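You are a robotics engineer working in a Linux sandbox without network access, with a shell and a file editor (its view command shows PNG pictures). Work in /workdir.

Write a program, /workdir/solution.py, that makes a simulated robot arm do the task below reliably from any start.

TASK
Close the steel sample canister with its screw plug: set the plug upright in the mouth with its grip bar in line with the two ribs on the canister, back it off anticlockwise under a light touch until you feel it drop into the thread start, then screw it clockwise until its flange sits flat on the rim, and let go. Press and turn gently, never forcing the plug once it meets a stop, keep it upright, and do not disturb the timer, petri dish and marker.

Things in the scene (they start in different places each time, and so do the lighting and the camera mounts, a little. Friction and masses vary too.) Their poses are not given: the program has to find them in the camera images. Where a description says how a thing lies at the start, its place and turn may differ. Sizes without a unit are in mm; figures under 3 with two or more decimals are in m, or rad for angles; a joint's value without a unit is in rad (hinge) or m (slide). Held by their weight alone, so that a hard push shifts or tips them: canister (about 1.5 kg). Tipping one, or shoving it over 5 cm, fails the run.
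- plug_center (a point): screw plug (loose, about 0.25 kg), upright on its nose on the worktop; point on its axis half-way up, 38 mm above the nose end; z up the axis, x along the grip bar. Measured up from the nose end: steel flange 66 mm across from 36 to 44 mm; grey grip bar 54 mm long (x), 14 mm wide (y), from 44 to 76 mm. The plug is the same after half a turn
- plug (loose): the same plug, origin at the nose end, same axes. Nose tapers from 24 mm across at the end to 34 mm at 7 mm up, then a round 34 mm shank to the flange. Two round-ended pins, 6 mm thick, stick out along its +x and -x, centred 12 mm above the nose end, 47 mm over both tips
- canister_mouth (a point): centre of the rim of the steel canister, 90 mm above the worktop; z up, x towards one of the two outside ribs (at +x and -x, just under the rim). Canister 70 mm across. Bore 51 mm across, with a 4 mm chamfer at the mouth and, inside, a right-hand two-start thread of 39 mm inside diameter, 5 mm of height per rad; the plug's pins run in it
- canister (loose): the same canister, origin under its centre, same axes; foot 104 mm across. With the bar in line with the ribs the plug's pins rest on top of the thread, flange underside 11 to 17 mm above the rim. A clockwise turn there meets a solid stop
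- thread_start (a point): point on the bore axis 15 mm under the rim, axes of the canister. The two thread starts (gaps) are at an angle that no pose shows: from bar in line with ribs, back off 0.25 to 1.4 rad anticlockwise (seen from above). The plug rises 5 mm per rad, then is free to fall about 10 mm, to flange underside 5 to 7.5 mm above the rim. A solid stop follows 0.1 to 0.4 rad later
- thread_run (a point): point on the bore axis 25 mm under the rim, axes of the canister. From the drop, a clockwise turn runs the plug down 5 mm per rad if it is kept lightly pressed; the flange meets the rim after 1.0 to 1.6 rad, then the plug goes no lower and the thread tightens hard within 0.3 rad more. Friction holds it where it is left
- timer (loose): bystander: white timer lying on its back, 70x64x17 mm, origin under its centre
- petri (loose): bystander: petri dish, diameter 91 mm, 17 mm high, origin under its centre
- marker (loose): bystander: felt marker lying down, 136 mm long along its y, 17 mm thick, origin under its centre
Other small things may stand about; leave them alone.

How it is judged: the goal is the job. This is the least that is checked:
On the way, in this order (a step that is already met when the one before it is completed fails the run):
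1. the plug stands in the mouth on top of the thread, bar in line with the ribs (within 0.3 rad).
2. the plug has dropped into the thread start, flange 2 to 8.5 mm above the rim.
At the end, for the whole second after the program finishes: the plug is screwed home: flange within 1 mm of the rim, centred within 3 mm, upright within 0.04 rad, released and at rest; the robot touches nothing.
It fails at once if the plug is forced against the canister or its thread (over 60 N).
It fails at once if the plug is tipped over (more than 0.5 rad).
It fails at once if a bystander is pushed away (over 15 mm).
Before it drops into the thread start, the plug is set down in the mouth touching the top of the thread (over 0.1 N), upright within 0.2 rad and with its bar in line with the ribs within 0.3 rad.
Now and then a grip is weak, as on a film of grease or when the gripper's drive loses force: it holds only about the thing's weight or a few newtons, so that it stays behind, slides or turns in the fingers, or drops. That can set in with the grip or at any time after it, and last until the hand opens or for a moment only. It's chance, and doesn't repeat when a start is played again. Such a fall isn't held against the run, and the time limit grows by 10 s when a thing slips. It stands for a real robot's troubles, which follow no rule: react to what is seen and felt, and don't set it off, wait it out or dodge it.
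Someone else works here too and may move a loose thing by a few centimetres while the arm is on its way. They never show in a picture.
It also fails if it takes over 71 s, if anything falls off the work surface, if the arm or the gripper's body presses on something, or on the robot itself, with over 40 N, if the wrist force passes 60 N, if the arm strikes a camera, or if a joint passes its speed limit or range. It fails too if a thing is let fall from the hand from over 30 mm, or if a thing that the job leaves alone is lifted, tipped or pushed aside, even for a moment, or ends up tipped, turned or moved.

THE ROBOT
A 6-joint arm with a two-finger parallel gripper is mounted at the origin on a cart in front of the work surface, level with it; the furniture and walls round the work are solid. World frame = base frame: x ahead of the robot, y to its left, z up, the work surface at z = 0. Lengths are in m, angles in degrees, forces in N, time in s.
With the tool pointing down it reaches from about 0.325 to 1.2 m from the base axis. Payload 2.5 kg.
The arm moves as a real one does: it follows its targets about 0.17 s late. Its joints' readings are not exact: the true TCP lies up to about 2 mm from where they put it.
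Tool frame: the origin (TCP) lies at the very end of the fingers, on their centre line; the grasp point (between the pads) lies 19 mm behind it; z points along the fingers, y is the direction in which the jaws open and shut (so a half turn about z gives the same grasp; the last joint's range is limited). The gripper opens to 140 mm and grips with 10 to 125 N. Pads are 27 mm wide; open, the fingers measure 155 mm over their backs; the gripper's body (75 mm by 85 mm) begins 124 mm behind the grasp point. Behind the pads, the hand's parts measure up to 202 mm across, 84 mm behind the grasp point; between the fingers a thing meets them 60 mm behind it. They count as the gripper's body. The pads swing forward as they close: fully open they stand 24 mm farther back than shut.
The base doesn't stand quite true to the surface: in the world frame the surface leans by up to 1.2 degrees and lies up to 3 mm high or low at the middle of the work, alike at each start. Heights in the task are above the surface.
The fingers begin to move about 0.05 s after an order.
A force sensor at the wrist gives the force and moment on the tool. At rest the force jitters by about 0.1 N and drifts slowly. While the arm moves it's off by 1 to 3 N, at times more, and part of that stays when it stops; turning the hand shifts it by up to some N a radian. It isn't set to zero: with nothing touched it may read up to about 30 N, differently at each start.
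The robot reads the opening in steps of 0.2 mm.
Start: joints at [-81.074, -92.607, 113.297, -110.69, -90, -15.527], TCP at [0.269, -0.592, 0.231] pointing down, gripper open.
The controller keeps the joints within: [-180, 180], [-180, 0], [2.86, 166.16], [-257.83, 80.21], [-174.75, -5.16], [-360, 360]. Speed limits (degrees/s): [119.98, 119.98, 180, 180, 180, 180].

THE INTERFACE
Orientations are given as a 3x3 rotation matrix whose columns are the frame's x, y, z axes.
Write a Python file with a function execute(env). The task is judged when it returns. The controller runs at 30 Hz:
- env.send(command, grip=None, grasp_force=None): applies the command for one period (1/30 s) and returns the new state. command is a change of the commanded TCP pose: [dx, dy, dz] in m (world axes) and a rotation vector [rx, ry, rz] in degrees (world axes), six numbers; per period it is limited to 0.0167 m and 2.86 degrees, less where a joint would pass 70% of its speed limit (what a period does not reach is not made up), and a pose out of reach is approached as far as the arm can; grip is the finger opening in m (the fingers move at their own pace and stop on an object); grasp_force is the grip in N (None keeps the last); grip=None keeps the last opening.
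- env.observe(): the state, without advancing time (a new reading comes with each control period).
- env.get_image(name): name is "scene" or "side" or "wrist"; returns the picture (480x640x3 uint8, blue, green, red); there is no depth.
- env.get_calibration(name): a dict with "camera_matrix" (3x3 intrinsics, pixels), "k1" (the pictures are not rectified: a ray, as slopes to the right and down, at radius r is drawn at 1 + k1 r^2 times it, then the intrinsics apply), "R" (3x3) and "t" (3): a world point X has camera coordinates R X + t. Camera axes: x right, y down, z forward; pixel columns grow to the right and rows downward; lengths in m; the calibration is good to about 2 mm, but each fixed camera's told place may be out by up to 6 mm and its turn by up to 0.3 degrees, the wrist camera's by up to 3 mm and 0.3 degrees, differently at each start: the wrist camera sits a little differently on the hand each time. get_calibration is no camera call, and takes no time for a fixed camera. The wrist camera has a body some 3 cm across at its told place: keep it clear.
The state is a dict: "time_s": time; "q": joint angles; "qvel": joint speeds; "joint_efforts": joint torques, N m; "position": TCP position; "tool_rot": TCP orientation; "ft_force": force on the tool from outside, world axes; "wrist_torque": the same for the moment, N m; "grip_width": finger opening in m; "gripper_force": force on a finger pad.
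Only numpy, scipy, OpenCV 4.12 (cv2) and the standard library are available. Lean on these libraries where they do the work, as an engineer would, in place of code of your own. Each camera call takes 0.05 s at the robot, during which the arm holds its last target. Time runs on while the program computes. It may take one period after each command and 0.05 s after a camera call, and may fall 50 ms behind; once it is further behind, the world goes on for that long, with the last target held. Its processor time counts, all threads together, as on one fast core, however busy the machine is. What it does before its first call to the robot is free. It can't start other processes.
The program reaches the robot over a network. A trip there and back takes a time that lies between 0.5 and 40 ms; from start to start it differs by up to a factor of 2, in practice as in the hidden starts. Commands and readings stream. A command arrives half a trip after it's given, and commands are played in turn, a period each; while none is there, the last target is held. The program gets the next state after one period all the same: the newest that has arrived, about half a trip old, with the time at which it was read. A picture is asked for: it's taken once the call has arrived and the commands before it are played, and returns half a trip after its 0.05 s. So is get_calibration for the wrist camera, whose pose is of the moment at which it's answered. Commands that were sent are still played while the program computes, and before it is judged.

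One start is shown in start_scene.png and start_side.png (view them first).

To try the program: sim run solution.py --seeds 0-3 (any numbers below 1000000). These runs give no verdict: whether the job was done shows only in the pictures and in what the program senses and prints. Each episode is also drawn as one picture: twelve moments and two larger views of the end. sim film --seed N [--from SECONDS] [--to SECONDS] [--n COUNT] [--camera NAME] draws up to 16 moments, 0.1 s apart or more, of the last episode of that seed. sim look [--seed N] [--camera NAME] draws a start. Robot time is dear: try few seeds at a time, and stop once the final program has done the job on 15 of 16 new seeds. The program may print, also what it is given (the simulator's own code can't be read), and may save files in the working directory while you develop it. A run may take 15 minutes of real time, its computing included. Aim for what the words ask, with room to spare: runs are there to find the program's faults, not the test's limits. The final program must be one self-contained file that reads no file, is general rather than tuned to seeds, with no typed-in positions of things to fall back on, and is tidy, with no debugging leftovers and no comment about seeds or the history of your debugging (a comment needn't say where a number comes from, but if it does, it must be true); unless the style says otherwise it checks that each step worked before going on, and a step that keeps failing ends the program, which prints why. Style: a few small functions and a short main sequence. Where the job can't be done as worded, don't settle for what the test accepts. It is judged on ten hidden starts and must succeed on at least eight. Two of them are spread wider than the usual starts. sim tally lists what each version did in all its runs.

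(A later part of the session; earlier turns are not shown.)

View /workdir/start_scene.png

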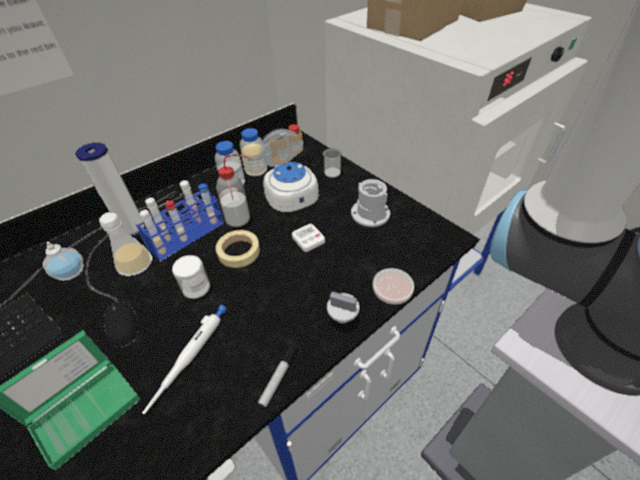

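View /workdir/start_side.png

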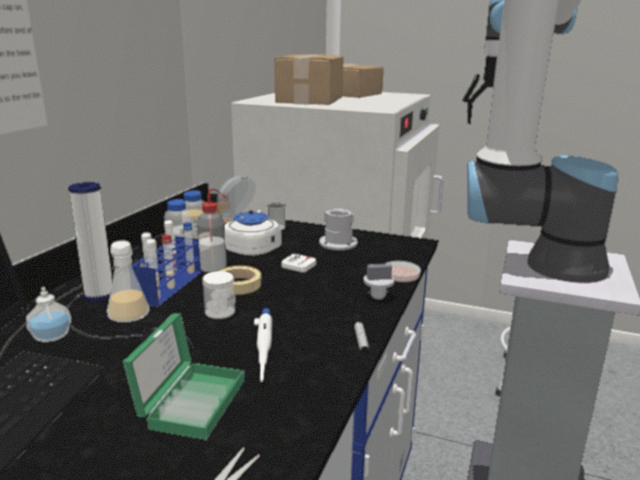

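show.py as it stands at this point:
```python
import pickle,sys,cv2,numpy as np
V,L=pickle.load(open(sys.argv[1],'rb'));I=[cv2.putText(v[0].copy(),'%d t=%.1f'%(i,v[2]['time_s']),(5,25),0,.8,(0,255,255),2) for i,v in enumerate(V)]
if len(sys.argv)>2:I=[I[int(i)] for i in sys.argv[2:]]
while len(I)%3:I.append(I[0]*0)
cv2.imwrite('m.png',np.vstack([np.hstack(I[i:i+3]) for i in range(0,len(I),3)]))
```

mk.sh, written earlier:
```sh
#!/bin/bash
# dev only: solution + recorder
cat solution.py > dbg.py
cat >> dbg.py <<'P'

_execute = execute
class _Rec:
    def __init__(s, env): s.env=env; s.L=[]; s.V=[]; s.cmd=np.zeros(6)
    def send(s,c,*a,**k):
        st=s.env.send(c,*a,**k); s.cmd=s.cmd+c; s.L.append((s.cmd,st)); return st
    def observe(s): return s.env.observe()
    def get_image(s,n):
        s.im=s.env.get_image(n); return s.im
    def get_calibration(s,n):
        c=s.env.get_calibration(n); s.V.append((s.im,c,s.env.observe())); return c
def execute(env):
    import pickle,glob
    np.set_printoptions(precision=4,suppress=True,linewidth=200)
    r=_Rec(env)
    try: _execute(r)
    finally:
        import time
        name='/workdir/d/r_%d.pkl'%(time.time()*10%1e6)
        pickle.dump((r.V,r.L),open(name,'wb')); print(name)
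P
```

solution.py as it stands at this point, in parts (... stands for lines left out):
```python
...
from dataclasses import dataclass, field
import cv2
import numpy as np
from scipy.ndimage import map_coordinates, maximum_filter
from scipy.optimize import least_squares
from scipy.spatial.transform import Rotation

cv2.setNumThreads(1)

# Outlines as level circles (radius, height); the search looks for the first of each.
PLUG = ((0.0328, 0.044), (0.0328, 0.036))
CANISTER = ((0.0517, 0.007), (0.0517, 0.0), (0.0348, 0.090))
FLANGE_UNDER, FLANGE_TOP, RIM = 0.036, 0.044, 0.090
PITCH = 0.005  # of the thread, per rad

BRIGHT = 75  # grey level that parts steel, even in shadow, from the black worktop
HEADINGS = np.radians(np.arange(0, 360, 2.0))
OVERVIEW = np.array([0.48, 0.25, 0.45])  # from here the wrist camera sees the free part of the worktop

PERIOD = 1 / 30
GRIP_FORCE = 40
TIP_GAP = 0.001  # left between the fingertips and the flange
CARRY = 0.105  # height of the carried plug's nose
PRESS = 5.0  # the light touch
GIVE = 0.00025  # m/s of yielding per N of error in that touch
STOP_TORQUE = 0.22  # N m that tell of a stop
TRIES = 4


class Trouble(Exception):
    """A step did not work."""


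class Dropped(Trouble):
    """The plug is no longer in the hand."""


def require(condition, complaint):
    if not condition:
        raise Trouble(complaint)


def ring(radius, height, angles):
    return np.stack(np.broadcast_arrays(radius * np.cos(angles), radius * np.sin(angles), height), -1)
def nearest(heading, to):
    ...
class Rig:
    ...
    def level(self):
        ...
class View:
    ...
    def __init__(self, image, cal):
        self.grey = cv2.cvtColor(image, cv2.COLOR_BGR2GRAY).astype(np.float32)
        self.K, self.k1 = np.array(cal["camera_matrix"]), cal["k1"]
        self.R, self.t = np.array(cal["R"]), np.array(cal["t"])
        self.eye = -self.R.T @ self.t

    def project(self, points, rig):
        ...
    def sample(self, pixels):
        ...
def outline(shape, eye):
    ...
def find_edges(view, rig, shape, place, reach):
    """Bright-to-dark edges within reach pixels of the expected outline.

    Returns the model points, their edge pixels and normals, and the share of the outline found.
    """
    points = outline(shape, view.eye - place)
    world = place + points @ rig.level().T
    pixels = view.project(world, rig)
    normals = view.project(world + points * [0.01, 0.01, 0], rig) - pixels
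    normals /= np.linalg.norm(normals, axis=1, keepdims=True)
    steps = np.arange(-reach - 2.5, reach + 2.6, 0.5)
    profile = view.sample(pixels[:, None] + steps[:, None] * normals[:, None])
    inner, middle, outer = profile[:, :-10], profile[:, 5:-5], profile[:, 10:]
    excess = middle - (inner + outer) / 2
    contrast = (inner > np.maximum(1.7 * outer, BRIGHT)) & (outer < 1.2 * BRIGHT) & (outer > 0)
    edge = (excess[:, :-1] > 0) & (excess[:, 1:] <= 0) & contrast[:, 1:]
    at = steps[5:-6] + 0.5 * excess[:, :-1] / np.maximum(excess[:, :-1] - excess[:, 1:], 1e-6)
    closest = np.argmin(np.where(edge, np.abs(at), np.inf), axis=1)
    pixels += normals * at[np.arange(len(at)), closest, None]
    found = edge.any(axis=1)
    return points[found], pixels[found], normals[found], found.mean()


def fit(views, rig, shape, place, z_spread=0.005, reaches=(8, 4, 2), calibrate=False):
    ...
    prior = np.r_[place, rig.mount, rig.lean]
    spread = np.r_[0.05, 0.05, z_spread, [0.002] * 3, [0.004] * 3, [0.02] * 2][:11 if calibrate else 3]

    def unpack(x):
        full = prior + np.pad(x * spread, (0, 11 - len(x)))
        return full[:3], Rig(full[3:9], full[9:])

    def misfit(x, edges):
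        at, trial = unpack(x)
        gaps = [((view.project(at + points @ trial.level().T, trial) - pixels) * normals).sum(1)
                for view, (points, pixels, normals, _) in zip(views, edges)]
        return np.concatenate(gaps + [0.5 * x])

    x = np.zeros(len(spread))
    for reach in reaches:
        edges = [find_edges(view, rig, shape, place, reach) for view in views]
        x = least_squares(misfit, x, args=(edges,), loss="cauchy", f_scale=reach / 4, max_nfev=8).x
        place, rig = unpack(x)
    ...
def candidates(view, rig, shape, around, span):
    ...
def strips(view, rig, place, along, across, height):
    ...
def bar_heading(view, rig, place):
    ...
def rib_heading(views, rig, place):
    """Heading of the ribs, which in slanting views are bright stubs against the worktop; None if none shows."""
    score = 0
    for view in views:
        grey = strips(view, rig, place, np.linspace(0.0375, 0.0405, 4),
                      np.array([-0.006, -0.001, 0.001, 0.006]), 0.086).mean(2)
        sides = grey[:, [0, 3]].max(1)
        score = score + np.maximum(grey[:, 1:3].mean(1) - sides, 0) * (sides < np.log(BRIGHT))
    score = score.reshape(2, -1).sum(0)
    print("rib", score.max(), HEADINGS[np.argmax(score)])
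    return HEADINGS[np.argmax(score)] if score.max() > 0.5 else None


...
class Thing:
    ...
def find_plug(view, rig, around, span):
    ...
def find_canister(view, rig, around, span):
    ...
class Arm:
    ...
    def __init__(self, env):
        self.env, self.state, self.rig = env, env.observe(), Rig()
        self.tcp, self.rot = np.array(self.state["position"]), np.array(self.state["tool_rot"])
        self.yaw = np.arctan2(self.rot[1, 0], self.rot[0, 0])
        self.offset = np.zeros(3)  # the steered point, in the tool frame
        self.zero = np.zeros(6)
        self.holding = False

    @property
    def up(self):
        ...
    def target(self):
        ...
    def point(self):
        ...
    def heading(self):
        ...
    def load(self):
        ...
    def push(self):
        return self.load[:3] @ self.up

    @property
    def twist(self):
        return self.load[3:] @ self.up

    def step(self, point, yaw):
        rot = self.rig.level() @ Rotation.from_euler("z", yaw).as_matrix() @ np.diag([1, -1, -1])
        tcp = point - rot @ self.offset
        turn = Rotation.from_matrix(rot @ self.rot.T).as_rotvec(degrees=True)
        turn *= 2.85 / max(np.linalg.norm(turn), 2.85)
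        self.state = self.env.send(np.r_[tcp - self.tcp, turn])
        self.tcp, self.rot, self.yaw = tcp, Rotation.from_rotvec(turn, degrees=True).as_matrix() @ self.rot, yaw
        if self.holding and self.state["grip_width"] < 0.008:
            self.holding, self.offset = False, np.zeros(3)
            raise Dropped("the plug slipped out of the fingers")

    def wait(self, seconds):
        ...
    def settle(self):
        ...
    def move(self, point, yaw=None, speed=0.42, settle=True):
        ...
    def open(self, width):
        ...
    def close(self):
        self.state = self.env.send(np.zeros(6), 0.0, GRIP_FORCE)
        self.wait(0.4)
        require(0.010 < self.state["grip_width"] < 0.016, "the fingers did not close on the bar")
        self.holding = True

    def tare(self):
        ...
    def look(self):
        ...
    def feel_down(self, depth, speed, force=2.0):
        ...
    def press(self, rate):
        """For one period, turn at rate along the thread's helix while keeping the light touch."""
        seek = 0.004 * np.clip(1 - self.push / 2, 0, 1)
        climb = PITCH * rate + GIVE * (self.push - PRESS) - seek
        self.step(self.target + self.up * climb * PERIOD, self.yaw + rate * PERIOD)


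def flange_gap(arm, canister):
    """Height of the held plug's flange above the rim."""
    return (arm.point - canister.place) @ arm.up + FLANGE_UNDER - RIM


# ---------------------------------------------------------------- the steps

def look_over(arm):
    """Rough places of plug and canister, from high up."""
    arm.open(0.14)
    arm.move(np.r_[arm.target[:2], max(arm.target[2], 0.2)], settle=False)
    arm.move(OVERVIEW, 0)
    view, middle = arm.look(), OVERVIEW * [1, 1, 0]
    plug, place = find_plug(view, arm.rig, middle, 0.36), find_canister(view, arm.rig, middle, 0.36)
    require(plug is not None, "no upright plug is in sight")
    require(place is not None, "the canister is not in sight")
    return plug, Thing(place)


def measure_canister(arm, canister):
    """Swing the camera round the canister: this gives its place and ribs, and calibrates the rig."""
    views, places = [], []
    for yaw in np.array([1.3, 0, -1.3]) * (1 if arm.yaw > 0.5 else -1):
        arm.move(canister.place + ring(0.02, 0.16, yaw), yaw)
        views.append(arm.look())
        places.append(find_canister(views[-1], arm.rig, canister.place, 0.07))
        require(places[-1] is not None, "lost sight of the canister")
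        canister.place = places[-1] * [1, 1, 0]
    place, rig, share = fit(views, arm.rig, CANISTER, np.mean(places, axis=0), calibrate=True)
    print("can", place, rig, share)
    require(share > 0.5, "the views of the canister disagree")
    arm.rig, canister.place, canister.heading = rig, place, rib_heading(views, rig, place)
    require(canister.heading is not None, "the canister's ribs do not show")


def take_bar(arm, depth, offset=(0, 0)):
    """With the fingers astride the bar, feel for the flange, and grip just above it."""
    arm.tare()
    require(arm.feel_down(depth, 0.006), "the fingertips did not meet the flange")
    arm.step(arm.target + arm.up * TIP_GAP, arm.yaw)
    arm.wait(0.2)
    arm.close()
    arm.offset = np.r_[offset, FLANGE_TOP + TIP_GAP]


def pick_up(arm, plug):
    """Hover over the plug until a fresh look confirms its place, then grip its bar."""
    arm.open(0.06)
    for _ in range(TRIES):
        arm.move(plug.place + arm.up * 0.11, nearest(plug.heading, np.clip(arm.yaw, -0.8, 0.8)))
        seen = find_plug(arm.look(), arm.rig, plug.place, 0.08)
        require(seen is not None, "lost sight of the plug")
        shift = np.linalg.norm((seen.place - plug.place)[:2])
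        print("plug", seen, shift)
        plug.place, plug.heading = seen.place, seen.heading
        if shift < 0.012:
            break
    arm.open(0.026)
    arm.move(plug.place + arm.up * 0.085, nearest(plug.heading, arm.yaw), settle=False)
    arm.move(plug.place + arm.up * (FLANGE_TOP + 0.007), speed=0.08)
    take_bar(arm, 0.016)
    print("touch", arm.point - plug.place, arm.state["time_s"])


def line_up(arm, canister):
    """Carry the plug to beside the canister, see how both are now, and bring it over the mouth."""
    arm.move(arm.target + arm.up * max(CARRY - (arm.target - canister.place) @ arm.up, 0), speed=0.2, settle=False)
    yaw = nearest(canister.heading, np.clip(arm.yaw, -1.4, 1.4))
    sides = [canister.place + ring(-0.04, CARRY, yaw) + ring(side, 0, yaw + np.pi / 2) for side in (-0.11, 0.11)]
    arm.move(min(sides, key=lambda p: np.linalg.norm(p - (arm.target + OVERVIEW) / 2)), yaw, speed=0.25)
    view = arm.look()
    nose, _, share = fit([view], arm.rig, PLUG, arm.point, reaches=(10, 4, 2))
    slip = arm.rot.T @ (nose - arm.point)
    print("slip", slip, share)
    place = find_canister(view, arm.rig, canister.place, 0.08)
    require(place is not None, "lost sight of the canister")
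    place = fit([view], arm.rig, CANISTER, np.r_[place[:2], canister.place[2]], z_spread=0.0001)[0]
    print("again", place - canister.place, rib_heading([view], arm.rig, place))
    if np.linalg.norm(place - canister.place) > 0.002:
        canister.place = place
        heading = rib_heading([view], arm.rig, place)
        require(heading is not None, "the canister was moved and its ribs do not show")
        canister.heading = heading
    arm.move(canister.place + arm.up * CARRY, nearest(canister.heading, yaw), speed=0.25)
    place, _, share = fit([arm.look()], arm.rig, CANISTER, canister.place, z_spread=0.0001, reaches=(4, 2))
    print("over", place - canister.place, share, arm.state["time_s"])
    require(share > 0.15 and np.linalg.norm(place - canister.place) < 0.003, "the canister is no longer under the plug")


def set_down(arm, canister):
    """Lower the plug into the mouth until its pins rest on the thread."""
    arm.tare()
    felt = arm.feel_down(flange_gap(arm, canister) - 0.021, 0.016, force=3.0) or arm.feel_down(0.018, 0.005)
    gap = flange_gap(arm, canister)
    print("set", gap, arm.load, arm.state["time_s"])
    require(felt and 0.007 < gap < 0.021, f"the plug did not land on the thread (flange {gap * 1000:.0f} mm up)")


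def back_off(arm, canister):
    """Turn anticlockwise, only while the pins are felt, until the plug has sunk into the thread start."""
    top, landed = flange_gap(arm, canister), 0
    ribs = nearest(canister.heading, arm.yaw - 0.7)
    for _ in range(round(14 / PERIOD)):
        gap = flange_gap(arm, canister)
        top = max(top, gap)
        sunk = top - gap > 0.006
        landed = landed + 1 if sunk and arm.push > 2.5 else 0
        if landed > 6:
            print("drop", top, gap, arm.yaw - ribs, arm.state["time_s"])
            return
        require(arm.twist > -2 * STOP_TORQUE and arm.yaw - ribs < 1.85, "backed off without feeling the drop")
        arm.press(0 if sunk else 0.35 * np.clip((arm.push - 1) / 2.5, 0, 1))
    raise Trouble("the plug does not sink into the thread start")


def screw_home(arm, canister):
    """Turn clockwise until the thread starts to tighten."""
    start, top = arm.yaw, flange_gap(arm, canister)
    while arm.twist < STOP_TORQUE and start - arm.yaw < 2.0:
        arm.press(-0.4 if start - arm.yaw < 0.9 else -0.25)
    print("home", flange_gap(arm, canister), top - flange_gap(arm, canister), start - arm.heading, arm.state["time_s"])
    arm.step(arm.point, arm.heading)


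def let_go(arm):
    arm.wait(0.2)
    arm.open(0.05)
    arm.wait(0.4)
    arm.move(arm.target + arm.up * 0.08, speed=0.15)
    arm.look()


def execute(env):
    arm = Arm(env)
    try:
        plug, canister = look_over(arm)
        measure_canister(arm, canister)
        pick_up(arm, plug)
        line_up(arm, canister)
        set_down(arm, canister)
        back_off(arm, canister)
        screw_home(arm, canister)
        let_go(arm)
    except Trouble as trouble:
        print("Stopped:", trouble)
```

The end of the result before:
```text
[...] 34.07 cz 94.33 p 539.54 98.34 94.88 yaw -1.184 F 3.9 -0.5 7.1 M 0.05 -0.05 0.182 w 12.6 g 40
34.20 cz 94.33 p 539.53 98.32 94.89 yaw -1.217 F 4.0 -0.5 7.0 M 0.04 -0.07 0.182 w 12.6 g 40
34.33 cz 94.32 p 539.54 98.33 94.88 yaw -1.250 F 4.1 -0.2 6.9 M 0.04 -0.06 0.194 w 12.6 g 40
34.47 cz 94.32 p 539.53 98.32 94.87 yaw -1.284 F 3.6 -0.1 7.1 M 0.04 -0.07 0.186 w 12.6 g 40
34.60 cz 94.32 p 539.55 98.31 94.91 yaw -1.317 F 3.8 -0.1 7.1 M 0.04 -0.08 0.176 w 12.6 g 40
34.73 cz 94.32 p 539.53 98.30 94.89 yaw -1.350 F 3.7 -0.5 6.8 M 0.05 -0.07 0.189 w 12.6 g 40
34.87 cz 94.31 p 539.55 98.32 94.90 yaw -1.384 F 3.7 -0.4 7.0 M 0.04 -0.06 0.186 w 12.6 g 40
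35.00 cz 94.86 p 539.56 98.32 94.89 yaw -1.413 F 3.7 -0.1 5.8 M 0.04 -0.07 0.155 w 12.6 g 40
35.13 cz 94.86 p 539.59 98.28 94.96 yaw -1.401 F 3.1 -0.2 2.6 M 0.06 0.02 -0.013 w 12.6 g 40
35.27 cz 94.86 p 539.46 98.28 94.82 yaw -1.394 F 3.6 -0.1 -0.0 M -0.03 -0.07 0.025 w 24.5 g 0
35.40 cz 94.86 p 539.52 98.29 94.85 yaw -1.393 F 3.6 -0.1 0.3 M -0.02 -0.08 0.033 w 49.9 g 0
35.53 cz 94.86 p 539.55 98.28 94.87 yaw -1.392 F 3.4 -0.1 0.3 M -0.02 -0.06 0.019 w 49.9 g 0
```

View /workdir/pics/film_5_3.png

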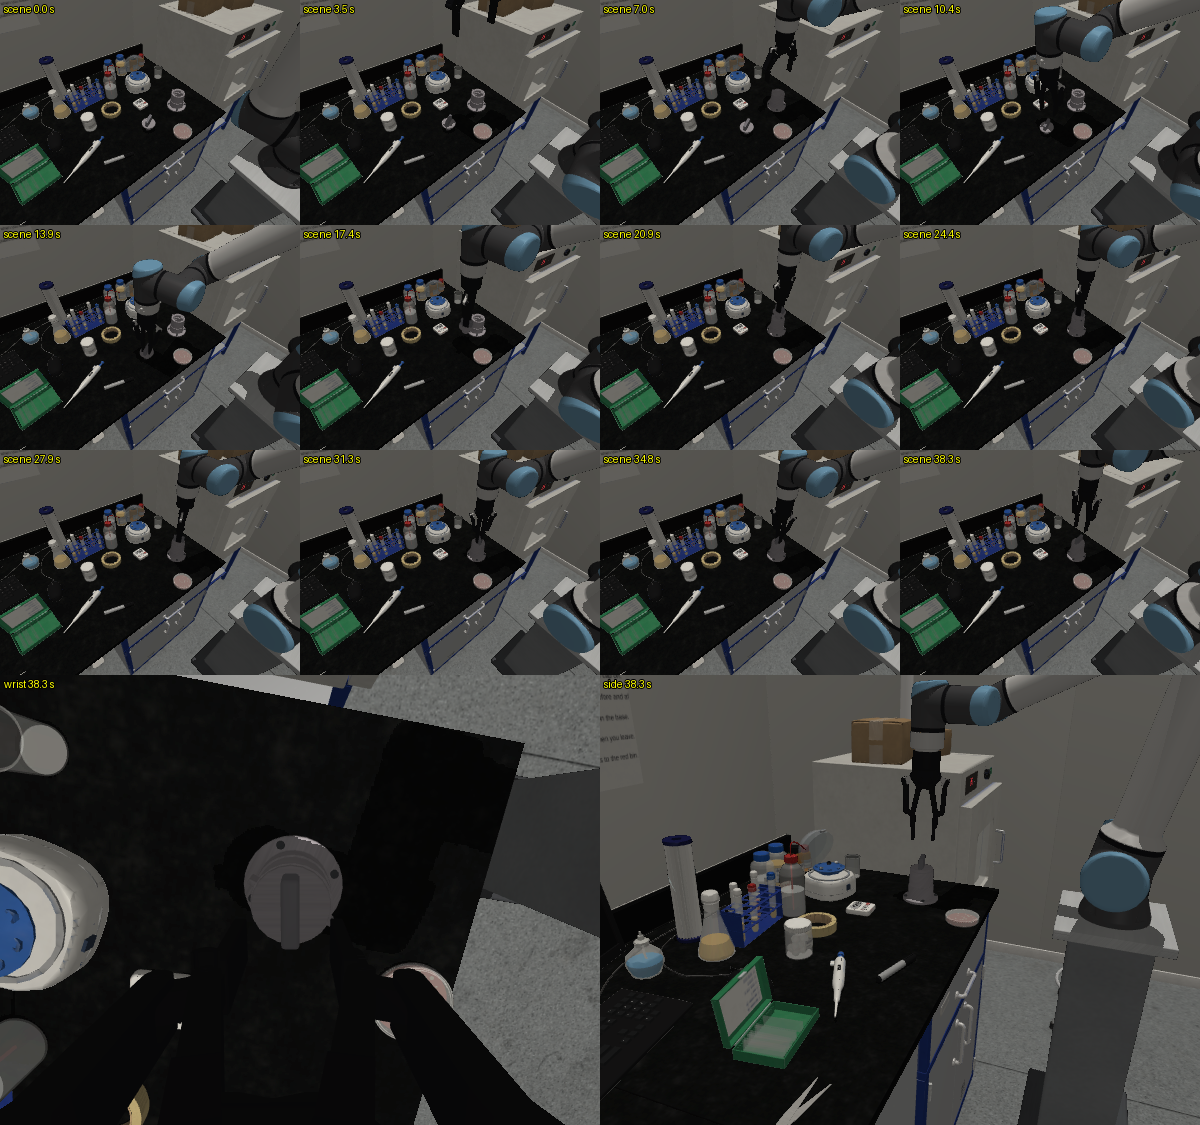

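```bash
cd /workdir; python3 show.py d/r_243423.pkl 0 1 2 3 5 6 7 8; python3 - <<'E'
import re
s=open('solution.py').read()
s=s.replace('''    def misfit(x, edges):
        at, trial = unpack(x)
        gaps = [((view.project(at + points @ trial.level().T, trial) - pixels) * normals).sum(1)
                for view, (points, pixels, normals, _) in zip(views, edges)]
        return np.concatenate(gaps + [0.5 * x])
''','''    def misfit(x, edges, scale):
        at, trial = unpack(x)
        gaps = [((view.project(at + points @ trial.level().T, trial) - pixels) * normals).sum(1)
                for view, (points, pixels, normals, _) in zip(views, edges)]
        return np.r_[scale * np.arctan(np.concatenate(gaps) / scale), 0.5 * x]  # arctan tames stray edges
''').replace('args=(edges,), loss="cauchy", f_scale=reach / 4, max_nfev=8','args=(edges, reach / 3), max_nfev=8')
open('solution.py','w').write(s)
E
cat > t2.py <<'E'
import pickle,glob
from solution import *
np.set_printoptions(precision=2,suppress=True,linewidth=200)
for f in sorted(glob.glob('d/r_*')):
    V,L=pickle.load(open(f,'rb'));W=[View(v[0],v[1]) for v in V];print(f,[np.percentile(w.grey,[30,50]) for w in W[:4]])
    p=find_canister(W[0],Rig(),OVERVIEW*[1,1,0],.36)
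    for h in (.006,.008,.010):
      for rr in (.0348,.0352):
        C=((.0517,h),(.0517,0),(rr,.09))
        q,r,sh=fit(W[1:4],Rig(),C,p,calibrate=True);res=[]
        for w in W[1:4]:
            a,b,n,_=find_edges(w,r,C,q,1.5);res+=list(((w.project(q+a@r.level().T,r)-b)*n).sum(1))
        print(h,rr,q*1e3,r.mount*1e3,r.lean*1e3,round(sh,2),np.mean(np.abs(res)).round(3))
E
python3 t2.py
```

View /workdir/m.png

```text
d/r_241250.pkl [array([39., 56.]), array([29., 35.]), array([30., 34.]), array([29., 39.])]
0.006 0.0348 [549.2  224.96  -0.29] [-0.76 -2.34  0.17 -9.34 -2.48 -0.39] [11.29 16.33] 0.94 0.175
0.006 0.0352 [549.18 224.95  -1.16] [ -0.81  -3.24   0.12 -11.78  -2.37  -0.29] [11.32 16.61] 0.93 0.225
0.008 0.0348 [549.19 224.96  -0.88] [-0.89 -0.05  0.78 -3.47 -2.18 -0.27] [11.71 16.36] 0.95 0.178
0.008 0.0352 [549.18 224.95  -1.75] [-0.94 -1.02  0.7  -6.11 -2.05 -0.25] [11.75 16.62] 0.94 0.198
0.01 0.0348 [549.18 224.96  -1.41] [-0.98  1.89  1.33  1.46 -2.03 -0.15] [12.23 16.19] 0.95 0.212
0.01 0.0352 [549.17 224.96  -2.31] [-1.06  1.18  1.3  -0.52 -1.8  -0.14] [12.24 16.82] 0.95 0.198
d/r_243401.pkl [array([27., 32.]), array([27., 29.]), array([24., 27.]), array([25., 27.])]
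0.006 0.0348 [589.31  96.15  -1.54] [ 1.32 -1.37  0.75 -7.36  0.39 -0.06] [11.77 15.55] 0.92 0.145
0.006 0.0352 [589.29  96.15  -2.43] [ 1.42 -2.15  0.72 -9.48  0.15 -0.09] [11.75 16.08] 0.93 0.188
0.008 0.0348 [589.3   96.15  -2.07] [ 1.22  0.63  1.3  -2.22  0.59 -0.13] [11.84 15.54] 0.92 0.162
0.008 0.0352 [589.29  96.16  -3.  ] [ 1.33 -0.14  1.27 -4.37  0.31 -0.08] [11.91 15.88] 0.92 0.165
0.01 0.0348 [589.29  96.15  -2.51] [ 1.13  2.19  1.74  1.74  0.78 -0.2 ] [11.84 15.7 ] 0.94 0.201
0.01 0.0352 [589.29  96.16  -3.54] [ 1.22  1.87  1.83  0.73  0.54 -0.12] [11.94 15.95] 0.95 0.176
d/r_243423.pkl [array([32., 37.]), array([34., 38.]), array([35., 39.]), array([27., 31.])]
0.006 0.0348 [537.54  99.63   0.44] [ 1.04 -2.83  0.22 -6.17 -2.3  -1.41] [12.88 15.  ] 0.93 0.166
0.006 0.0352 [537.52  99.62  -0.43] [ 0.89 -3.67  0.18 -8.47 -1.94 -1.13] [13.02 15.03] 0.94 0.23
0.008 0.0348 [537.54  99.65  -0.12] [ 0.93 -0.76  0.78 -0.85 -2.02 -1.41] [13.15 15.03] 0.93 0.15
0.008 0.0352 [537.53  99.64  -0.99] [ 0.84 -1.79  0.69 -3.67 -1.83 -1.15] [13.28 14.77] 0.94 0.195
0.01 0.0348 [537.53  99.68  -0.63] [ 0.86  1.26  1.34  4.35 -1.85 -1.25] [13.44 15.26] 0.94 0.174
0.01 0.0352 [537.54  99.66  -1.59] [ 0.8   0.47  1.31  2.13 -1.72 -1.15] [13.64 14.82] 0.93 0.176
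```

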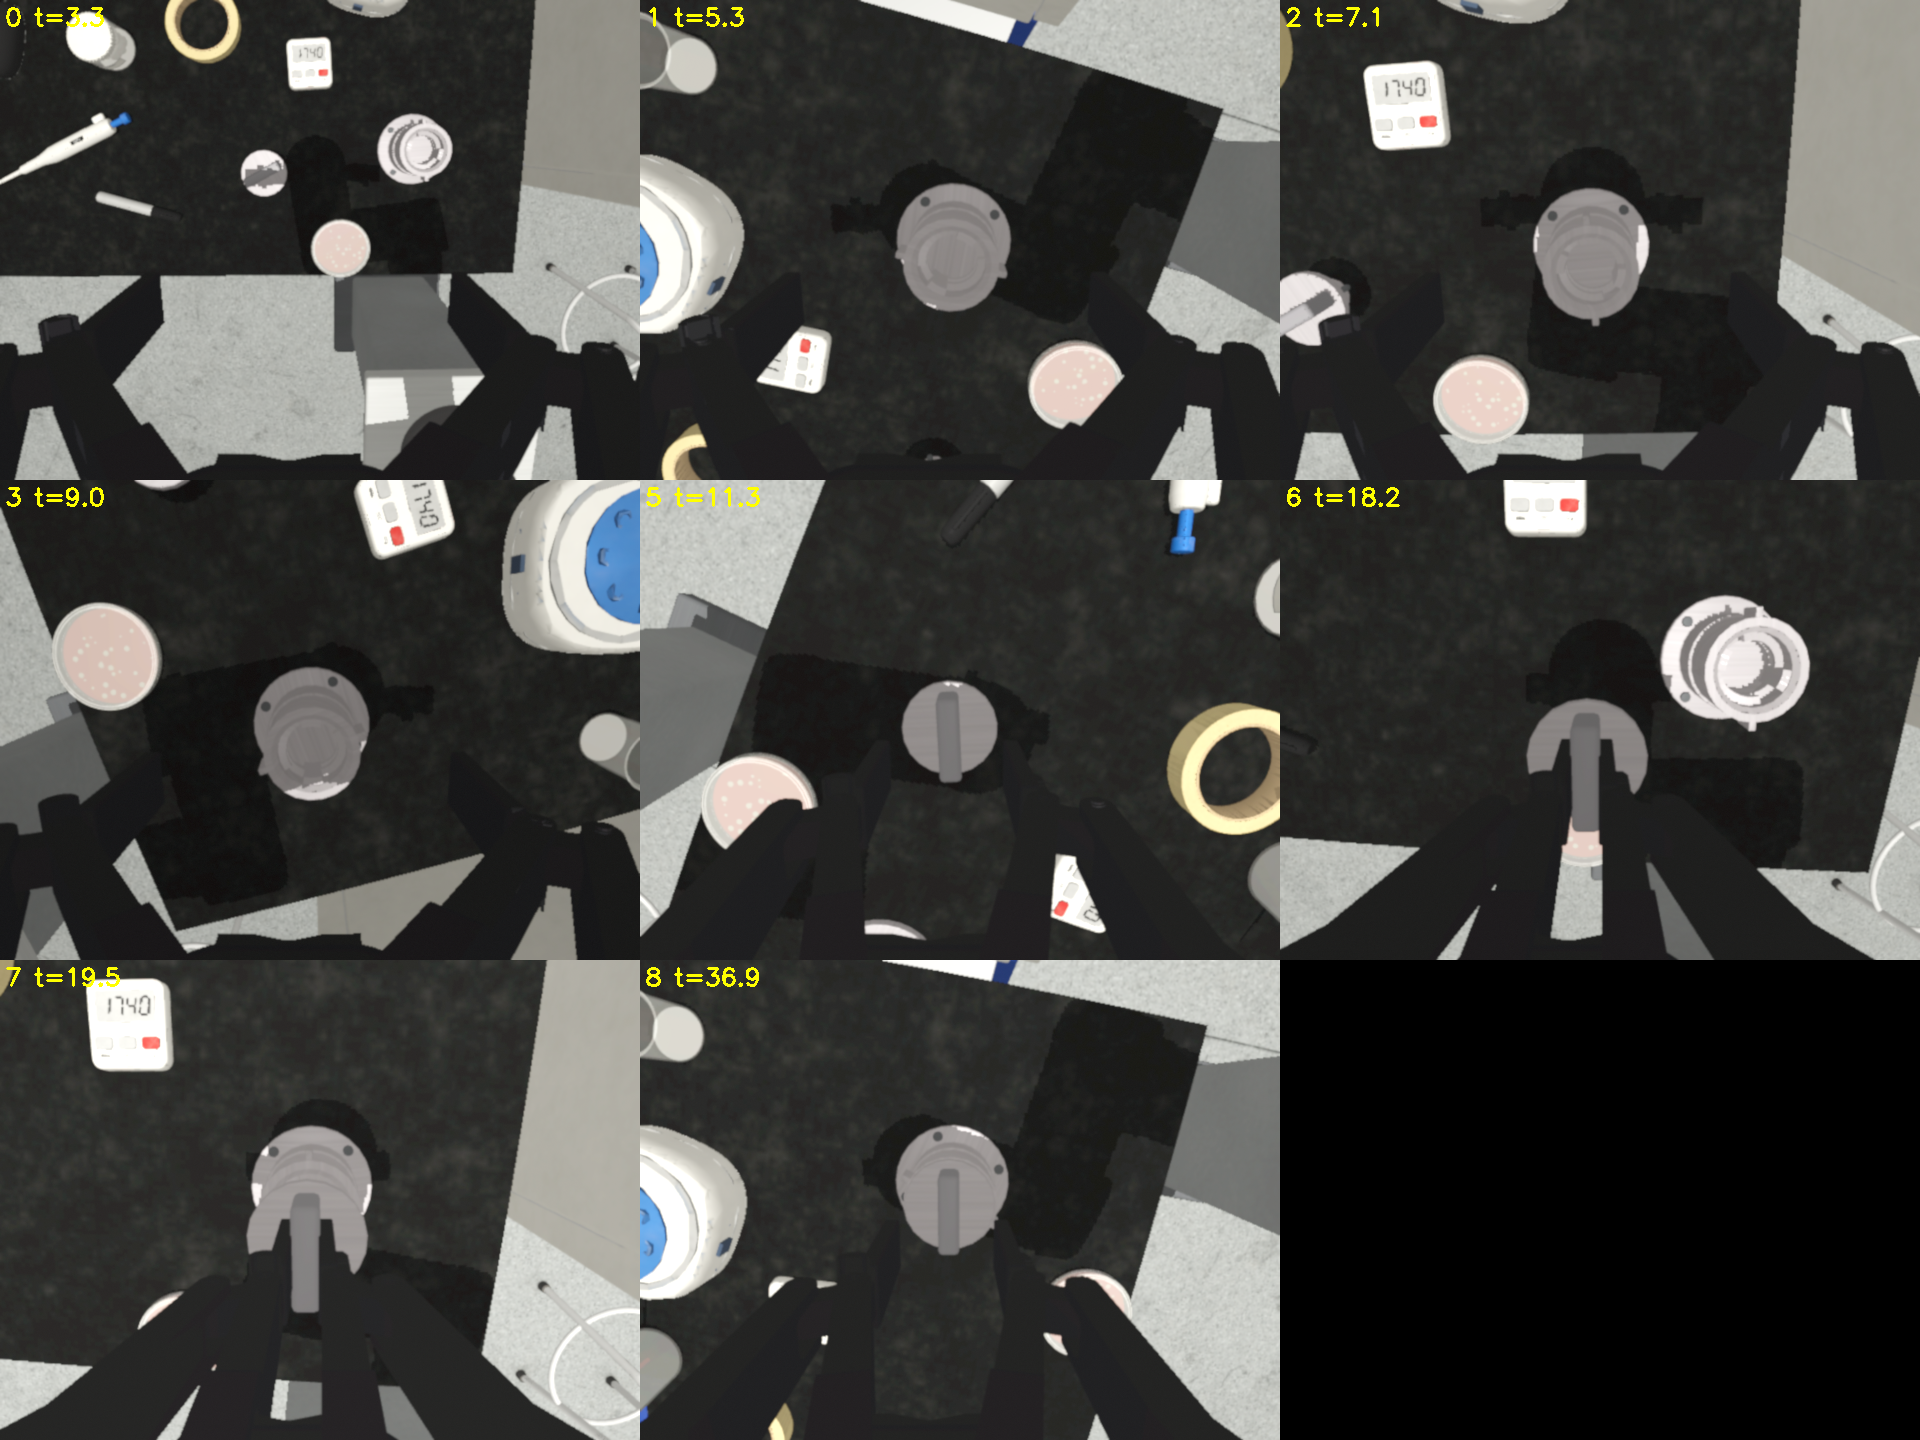

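```bash
cd /workdir; python3 - <<'E'
s=open('solution.py').read()
def rep(a,b):
    global s
    assert a in s,a
    s=s.replace(a,b)
rep("((0.0517, 0.007), (0.0517, 0.0), (0.0348, 0.090))","((0.0517, 0.009), (0.0517, 0.0), (0.035, 0.090))")
rep("BRIGHT = 75  # grey level that parts steel, even in shadow, from the black worktop\n","")
rep("""        self.K, self.k1""","""        self.bright = np.clip(2.1 * np.percentile(self.grey[::4, ::4], 25), 45, 80)  # parts steel from the black worktop
        self.K, self.k1""")
rep("1.7 * outer, BRIGHT)) & (outer < 1.2 * BRIGHT)","1.7 * outer, view.bright)) & (outer < 1.4 * view.bright)")
rep("> BRIGHT)","> view.bright)")
rep("np.log(BRIGHT)","np.log(1.2 * view.bright)")
rep("""STOP_TORQUE = 0.22  # N m that tell of a stop
""","""STOP_TORQUE = 0.10  # N m above the running torque that tell of a stop
""")
rep('''class Dropped(Trouble):
    """The plug is no longer in the hand."""


''','')
rep("raise Dropped(","raise Trouble(")
rep("""        self.holding = False

""","""        self.holding = False
        self.floor = None  # a point of the worktop, found by touch

""")
rep("""        require(0.010 < self.state["grip_width"] < 0.016, "the fingers did not close on the bar")
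        self.holding = True
""","""        require(self.firm, "the fingers did not close firmly on the bar")
        self.holding = True
""")
rep("""    def step(self, point, yaw):""","""    @property
    def firm(self):
        return 0.010 < self.state["grip_width"] < 0.015 and self.state["gripper_force"] > GRIP_FORCE / 3

    @property
    def gap(self):
        \"\"\"Height of the held plug's flange above the canister's rim.\"\"\"
        return (self.point - self.floor) @ self.up + FLANGE_UNDER - RIM

    def step(self, point, yaw):""")
a=s.index("def flange_gap");b=s.index("# ---------------------------------------------------------------- the steps")
s=s[:a].rstrip()+'''

    def relax(self, back=0.0):
        """Stop where the hand is, turned back a little if asked."""
        self.step(self.point, self.heading)
        self.move(self.target, self.yaw + back, settle=False)


'''+s[b:]
a=s.index("def look_over")
s=s[:a]+'''def look_over(arm):
    """Rough places of plug and canister, from high up."""
    if arm.target[2] < 0.2:
        arm.move(np.r_[arm.target[:2], 0.2], settle=False)
    arm.open(0.14)
    arm.move(OVERVIEW, 0)
    view, middle = arm.look(), OVERVIEW * [1, 1, 0]
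    plug, place = find_plug(view, arm.rig, middle, 0.36), find_canister(view, arm.rig, middle, 0.36)
    require(plug is not None, "no upright plug is in sight")
    require(place is not None, "the canister is not in sight")
    return plug, Thing(place)


def measure_canister(arm, canister):
    """Swing the camera round the canister: this gives its place and ribs, and calibrates the rig."""
    views, places = [], []
    for yaw in np.array([1.3, 0, -1.3]) * (1 if arm.yaw > 0.5 else -1):
        arm.move(canister.place + ring(0.02, 0.16, yaw), yaw)
        views.append(arm.look())
        places.append(find_canister(views[-1], arm.rig, canister.place * [1, 1, 0], 0.07))
        require(places[-1] is not None, "lost sight of the canister")
        canister.place = places[-1]
    place, rig, share = fit(views, arm.rig, CANISTER, np.mean(places, axis=0), calibrate=True)
    print("can", place, rig, share)
    require(np.ptp(places, axis=0)[:2].max() < 0.015 and share > 0.55, "the views of the canister disagree")
    arm.rig, canister.place, canister.heading = rig, place, rib_heading(views, rig, place)
    require(canister.heading is not None, "the canister's ribs do not show")


def take_bar(arm, depth):
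    """With the fingers astride the bar, feel for the flange and grip just above it."""
    arm.tare()
    require(arm.feel_down(depth, 0.007), "the fingertips did not meet the flange")
    arm.step(arm.target + arm.up * TIP_GAP, arm.yaw)
    arm.wait(0.2)
    arm.close()
    arm.offset = IN_HAND.copy()


def pick_up(arm, plug):
    """Hover over the plug until a fresh look confirms its place, then grip its bar."""
    arm.open(0.06)
    for _ in range(TRIES):
        arm.move(plug.place + arm.up * 0.11, nearest(plug.heading, np.clip(arm.yaw, -0.8, 0.8)))
        seen = find_plug(arm.look(), arm.rig, plug.place, 0.08)
        require(seen is not None, "lost sight of the plug")
        shift, plug = np.linalg.norm((seen.place - plug.place)[:2]), seen
        if shift < 0.012:
            break
    require(shift < 0.012, "the plug does not stay in one place")
    arm.open(0.026)
    arm.move(plug.place + arm.up * 0.085, nearest(plug.heading, arm.yaw), settle=False)
    arm.move(plug.place + arm.up * (FLANGE_TOP + 0.007), speed=0.08)
    take_bar(arm, 0.016)
    arm.floor = arm.point
    print("touch", plug.place, arm.point - plug.place, arm.state["time_s"])


def line_up(arm, canister):
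    """Carry the plug to beside the canister, see how both are now, and bring it over the mouth."""
    arm.move(arm.target + arm.up * (CARRY - (arm.target - arm.floor) @ arm.up), speed=0.2, settle=False)
    yaw = nearest(canister.heading, np.clip(arm.yaw, -1.4, 1.4))
    sides = [canister.place + ring(-0.04, CARRY, yaw) + ring(side, 0, yaw + np.pi / 2) for side in (-0.11, 0.11)]
    arm.move(min(sides, key=lambda p: np.linalg.norm(p - (arm.target + OVERVIEW) / 2)), yaw, speed=0.25)
    view = arm.look()

    nose, _, share = fit([view], arm.rig, PLUG, arm.point, z_spread=0.02, reaches=(12, 6, 3, 2))
    slip = arm.rot.T @ (nose - arm.point)
    print("slip", slip, share)
    if share > 0.3 and (abs(slip[0]) > 0.002 or slip[2] > 0.005):
        arm.offset = arm.offset + slip * [1, 0, 1]
        arm.move(arm.target + arm.up * slip[2], speed=0.2, settle=False)

    place = find_canister(view, arm.rig, canister.place, 0.08)
    require(place is not None, "lost sight of the canister")
    place = fit([view], arm.rig, CANISTER, np.r_[place[:2], canister.place[2]], z_spread=0.0001)[0]
    print("again", place - canister.place)
    if np.linalg.norm(place - canister.place) > 0.002:
        heading = rib_heading([view], arm.rig, place)
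        canister.place, canister.heading = place, canister.heading if heading is None else heading

    arm.move(canister.place + arm.up * CARRY, nearest(canister.heading, yaw), speed=0.25)
    place, _, share = fit([arm.look()], arm.rig, CANISTER, canister.place, z_spread=0.0001, reaches=(4, 2))
    print("over", place - canister.place, share, arm.state["time_s"])
    require(share > 0.25 and np.linalg.norm(place - canister.place) < 0.003, "the canister is not under the plug")


def regrip(arm, canister):
    """Loosen the fingers round the plug that stands in the mouth, and take a fresh grip at its flange."""
    arm.open(0.021)
    arm.wait(0.2)
    height = min((arm.target - arm.floor) @ arm.up + 0.002, RIM + 0.034)
    axis = canister.place - arm.up * ((canister.place - arm.floor) @ arm.up)
    arm.move(axis + arm.up * height, speed=0.02)
    take_bar(arm, height - RIM - 0.004)
    arm.zero = arm.zero - np.r_[arm.up * PLUG_WEIGHT, 0, 0, 0]


def set_down(arm, canister):
    """Lower the plug into the mouth until its pins rest on the thread."""
    try:
        arm.tare()
        felt = arm.feel_down(arm.gap - 0.021, 0.016, force=3.0) or arm.feel_down(0.014, 0.005)
        print("set", arm.gap, arm.load, arm.state["time_s"])
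        require(felt and arm.gap < 0.019 and arm.firm and np.allclose(arm.offset, IN_HAND), "the plug has slid in the fingers")
    except Trouble as trouble:
        print(f"set_down: {trouble}")
        regrip(arm, canister)
    require(0.008 < arm.gap < 0.020, f"the plug did not land on the thread (flange {arm.gap * 1000:.0f} mm up)")


def meets_stop(twists, sense):
    """Whether the newest torque resists a turn in that sense by clearly more than the running torque."""
    return sense * (np.median(twists[-60:]) - twists[-1]) > STOP_TORQUE or -sense * twists[-1] > 3 * STOP_TORQUE


def back_off(arm, gaps, ribs):
    """Turn anticlockwise, only while the pins are felt, until the plug has sunk into the thread start."""
    twists, landed = [], 0
    for _ in range(round(14 / PERIOD)):
        gaps.append(arm.gap)
        twists.append(arm.twist)
        sunk = max(gaps) - arm.gap > 0.006
        landed = landed + 1 if sunk and arm.push > 2.5 and arm.gap < min(gaps[0] - 0.002, 0.010) else 0
        if landed > 6:
            print("drop", max(gaps), arm.gap, arm.yaw - ribs, min(twists), arm.state["time_s"])
            return
        if not arm.firm or (meets_stop(twists, 1) and not sunk):
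            arm.relax(-0.08)
            raise Trouble("the plug does not follow the hand")
        require(arm.yaw - ribs < 1.85, "backed off all the way without feeling the drop")
        arm.press(0 if sunk else 0.35 * np.clip((arm.push - 1) / 2.5, 0, 1))
    raise Trouble("the plug does not sink into the thread start")


def screw_home(arm, start_gap, start_yaw):
    """Turn clockwise until the plug goes no lower, or the thread begins to tighten."""
    turns, gaps, twists = [], [], []
    while start_yaw - arm.yaw < 2.2:
        arm.press(-0.4 if start_yaw - arm.yaw < 0.9 else -0.25)
        turns.append(start_yaw - arm.heading)
        gaps.append(arm.gap)
        twists.append(arm.twist)
        stalled = turns[-1] - turns[0] > 0.25 and np.interp(turns[-1] - 0.2, turns, gaps) - gaps[-1] < 0.0002
        if stalled or meets_stop(twists, -1) or not arm.firm:
            break
    sunk = start_gap - arm.gap
    print("home", arm.gap, sunk, turns[-1], stalled, max(twists), arm.state["time_s"])
    home = arm.firm and 0.9 < turns[-1] < 2.1 and sunk > 0.0042 and arm.gap < 0.003
    arm.relax(0 if home else 0.08)
    require(home, f"the plug stopped after {turns[-1]:.2f} rad, {sunk * 1000:.1f} mm lower")


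def let_go(arm):
    arm.open(0.05)
    arm.wait(0.4)
    require(arm.state["grip_width"] > 0.04, "the fingers did not open")
    arm.move(arm.target + arm.up * 0.08, speed=0.15)
    arm.look()


def attempt(step, *args, recover=None):
    """Run a step, again after a recovery if it fails; give up after TRIES."""
    for tries in range(TRIES):
        try:
            if tries and recover:
                recover()
            return step(*args)
        except Trouble as trouble:
            print(f"{step.__name__}: {trouble}")
    raise Trouble(f"{step.__name__} failed {TRIES} times")


def insert(arm, plug, canister):
    if not arm.holding:
        pick_up(arm, plug)
    line_up(arm, canister)
    set_down(arm, canister)


def find_again(arm, plug):
    if not arm.holding:
        arm.open(0.05)
        arm.wait(0.3)
        seen, _ = look_over(arm)
        plug.place, plug.heading = seen.place, seen.heading


def execute(env):
    arm = Arm(env)
    try:
        plug, canister = attempt(look_over, arm)
        attempt(measure_canister, arm, canister)
        attempt(insert, arm, plug, canister, recover=lambda: find_again(arm, plug))
        attempt(back_off, arm, [], arm.yaw, recover=lambda: regrip(arm, canister))
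        attempt(screw_home, arm, arm.gap, arm.yaw, recover=lambda: regrip(arm, canister))
        attempt(let_go, arm)
        print("The plug is screwed home.")
    except Trouble as trouble:
        print(f"Stopped: {trouble}")
'''
rep("CARRY = ","IN_HAND = np.array([0, 0, FLANGE_TOP + TIP_GAP])  # the held plug's nose, in the tool frame\nPLUG_WEIGHT = 2.5\nCARRY = ")
open('solution.py','w').write(s)
E
./mk.sh; sim run dbg.py --seeds 4-9
```

```text
seed 4: ran (34.4 s, 0.32 s of it while the program computed)
  peaks (forces smoothed over 0.04 s; joint_speed as a share of its limit): {'wrist_N': 13.94, 'joint_speed': 0.61}
  printed:
    bar 2.0089445
    can [ 0.5292  0.01   -0.0069] Rig(mount=array([ 0.0016, -0.0006, -0.0004, -0.0009, -0.003 , -0.0016]), lean=array([0.0105, 0.0151])) 0.9058823529411765
    rib 2.8233216 2.7576202181510405
    bar 1.1992531
    touch [ 0.4759  0.3606 -0.0057] [ 0.0002 -0.      0.005 ] 13.5417
    slip [0.0004 0.0001 0.004 ] 0.6351351351351351
    again [ 0.0005  0.0002 -0.0001]
    over [ 0.0001 -0.      0.    ] 0.5595238095238095 17.4167
    set 0.013590552381446408 [-1.1206 -0.2703  4.1142 -0.1165  0.3024 -0.0153] 21.1833
    drop 0.016804208893301753 0.005624280395416431 0.8794487768692976 -0.09681155626476325 27.0833
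    home 0.00035305992244638595 0.005271220472970045 1.2554698186194233 True 0.09101665721099385 30.95
    The plug is screwed home.
    /workdir/d/r_245601.pkl
seed 5: ran (38.71 s, 0.31 s of it while the program computed)
  peaks (forces smoothed over 0.04 s; joint_speed as a share of its limit): {'wrist_N': 11.73, 'joint_speed': 0.52}
  printed:
    bar 1.2049685
    can [ 0.6406 -0.007  -0.0068] Rig(mount=array([ 0.0016, -0.0021, -0.0008,  0.0006, -0.0009, -0.0018]), lean=array([0.0108, 0.0145])) 0.7764705882352941
    rib 4.610692 2.897246558310587
    bar 1.7259846
    touch [ 0.5679  0.2547 -0.0065] [ 0.0002 -0.      0.0035] 13.3583
    slip [-0.001  -0.0004  0.0026] 0.47297297297297297
    again [ 0.0004 -0.0001 -0.0001]
    over [ 0.0001  0.0001 -0.    ] 0.5853658536585366 17.2833
    set 0.015434894762704654 [-0.8531 -0.3785  4.2809  0.0263  0.338  -0.021 ] 20.725
    drop 0.01677064239627027 0.005562257934642267 0.4784626332562909 -0.23496862894396708 25.6583
    home 0.0033522983489563674 0.0022099595856859 0.47147989073136687 False -0.014559296543094973 27.025
    screw_home: the plug stopped after 0.47 rad, 2.2 mm lower
    home 0.0013200699308522912 0.004242188003789976 0.7963033180478907 False 0.16787904319386424 31.125
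    screw_home: the plug stopped after 0.80 rad, 4.2 mm lower
    home 0.00018911461925599782 0.0053731433153862695 1.1060096294125712 False 0.1823272177314236 35.325
    The plug is screwed home.
    /workdir/d/r_245656.pkl
seed 6: ran (42.65 s, 0.32 s of it while the program computed)
  peaks (forces smoothed over 0.04 s; joint_speed as a share of its limit): {'wrist_N': 14.07, 'joint_speed': 0.54}
  printed:
    bar 0.95334816
    can [0.4384 0.0437 0.0001] Rig(mount=array([ 0.0019, -0.0001, -0.0002, -0.0012, -0.002 , -0.0014]), lean=array([0.012 , 0.0146])) 0.9176470588235294
    rib 4.318529 3.001966313430247
    bar 1.1323156
    touch [ 0.5131  0.2541 -0.0019] [ 0.0002  0.     -0.0002] 14.6167
    slip [-0.0012  0.0006  0.0032] 0.36486486486486486
    again [ 0.0002  0.0009 -0.0001]
    over [ 0.0001 -0.0001  0.    ] 0.5714285714285714 18.1583
    set 0.012096949988362443 [-0.4337 -0.1387  3.3358 -0.1024  0.1462 -0.0077] 22.4667
    drop 0.017090649003394492 0.0059502081345584185 1.2472419324428987 -0.034427344628347734 29.2333
    home 0.005956177900424381 -5.969765865962429e-06 -5.58754438528819e-05 False 0.31473184189105885 29.2667
    screw_home: the plug stopped after -0.00 rad, -0.0 mm lower
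    home 0.0018501235078301204 0.004100084626728298 0.9417238748601531 True 0.028218749040379833 34.9667
    screw_home: the plug stopped after 0.94 rad, 4.1 mm lower
    home 0.0005078894074994345 0.005442318727058984 1.1629097024544077 True 0.00807272444207511 39.2333
    The plug is screwed home.
    /workdir/d/r_245723.pkl
seed 7: ran (34.27 s, 0.32 s of it while the program computed)
  peaks (forces smoothed over 0.04 s; joint_speed as a share of its limit): {'wrist_N': 13.17, 'joint_speed': 0.52}
  printed:
    bar 1.318335
    can [ 0.5369  0.1182 -0.003 ] Rig(mount=array([ 0.0002, -0.0002, -0.0003, -0.0029, -0.0004, -0.0006]), lean=array([0.012 , 0.0148])) 0.9176470588235294
    rib 3.2382982 2.897246558310587
    bar 0.8213191
    touch [ 0.5198  0.3805 -0.0025] [0.0002 0.0001 0.0013] 13.7083
    slip [-0.0001 -0.0002  0.0008] 0.4189189189189189
    again [ 0.0007 -0.0002 -0.    ]
    over [-0.0002 -0.      0.    ] 0.6097560975609756 17.85
    set 0.015107033807840536 [-0.9918  0.0768  4.8853  0.0314  0.3525 -0.012 ] 21.4833
    drop 0.01719038524498187 0.0059645648048851085 0.6315109548943321 -0.07206573356641315 26.9167
    home 0.0006360487737421261 0.0053285160311429824 1.2638485736853302 True 0.05683698537761796 30.8167
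    The plug is screwed home.
    /workdir/d/r_245613.pkl
seed 8: ran (36.58 s, 0.32 s of it while the program computed)
  peaks (forces smoothed over 0.04 s; joint_speed as a share of its limit): {'wrist_N': 11.28, 'joint_speed': 0.5}; upsets: ['plug was moved 16 mm at 9.3 s']
  printed:
    bar 2.1114287
    can [ 0.5316  0.1174 -0.0024] Rig(mount=array([-0.0002,  0.    , -0.0002, -0.002 ,  0.0005,  0.0003]), lean=array([0.0098, 0.0144])) 0.9404761904761905
    rib 4.355609 0.24434609527920614
    bar 0.96907806
    bar 1.0030541
    touch [ 0.4126  0.3114 -0.0009] [0.0001 0.0001 0.0009] 14.2583
    slip [-0.001  0.     0.001] 0.6301369863013698
    again [-0.0002  0.0004 -0.0001]
    over [ 0.0003 -0.0001  0.    ] 0.5833333333333334 18.375
    set 0.011503001762038112 [-0.6537 -0.0205  3.994   0.0207  0.2757 -0.0154] 22.675
    drop 0.016323217137875518 0.005189574593550406 1.1926066619170155 -0.056566601031901094 29.4083
    home -9.125319333151694e-05 0.0052808277868819226 1.2262218566883427 True 0.06255129768225157 33.1417
    The plug is screwed home.
    /workdir/d/r_245937.pkl
seed 9: ran (40.33 s, 0.31 s of it while the program computed)
  peaks (forces smoothed over 0.04 s; joint_speed as a share of its limit): {'wrist_N': 14.64, 'joint_speed': 0.5}; upsets: ['plug was moved 22 mm at 13.9 s']
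  printed:
    bar 1.4199162
    measure_canister: lost sight of the canister
    can [ 0.5834  0.0463 -0.0047] Rig(mount=array([ 0.0018,  0.    , -0.0003,  0.0013,  0.0005, -0.0015]), lean=array([0.0129, 0.0142])) 0.9302325581395349
    rib 1.9840007 0.2792526803190927
    bar 1.1171427
    bar 0.91899395
    touch [ 0.6152  0.2576 -0.0059] [ 0.0002 -0.0001  0.0021] 18.875
    slip [-0.0003 -0.0002  0.0009] 0.6438356164383562
    again [ 0.0002 -0.     -0.0001]
    over [-0.0002 -0.0002  0.    ] 0.5783132530120482 22.675
    set 0.013401628536946014 [-0.6044  0.2381  3.5357  0.0552  0.3073 -0.0008] 26.6083
    drop 0.01732405474585194 0.005967293572292212 1.0074806729373513 -0.04839978027753464 33.0083
    home 0.0007758108429837679 0.005191482729308444 1.2553984019108673 True 0.09198331878616701 36.875
    The plug is screwed home.
    /workdir/d/r_245972.pkl
seed 4 drawn, picture: /workdir/pics/film_11_4.png
seed 5 drawn, picture: /workdir/pics/film_11_5.png
seed 6 drawn, picture: /workdir/pics/film_11_6.png
seed 7 drawn, picture: /workdir/pics/film_11_7.png
seed 8 drawn, picture: /workdir/pics/film_11_8.png
seed 9 drawn, picture: /workdir/pics/film_11_9.png
6 run
```

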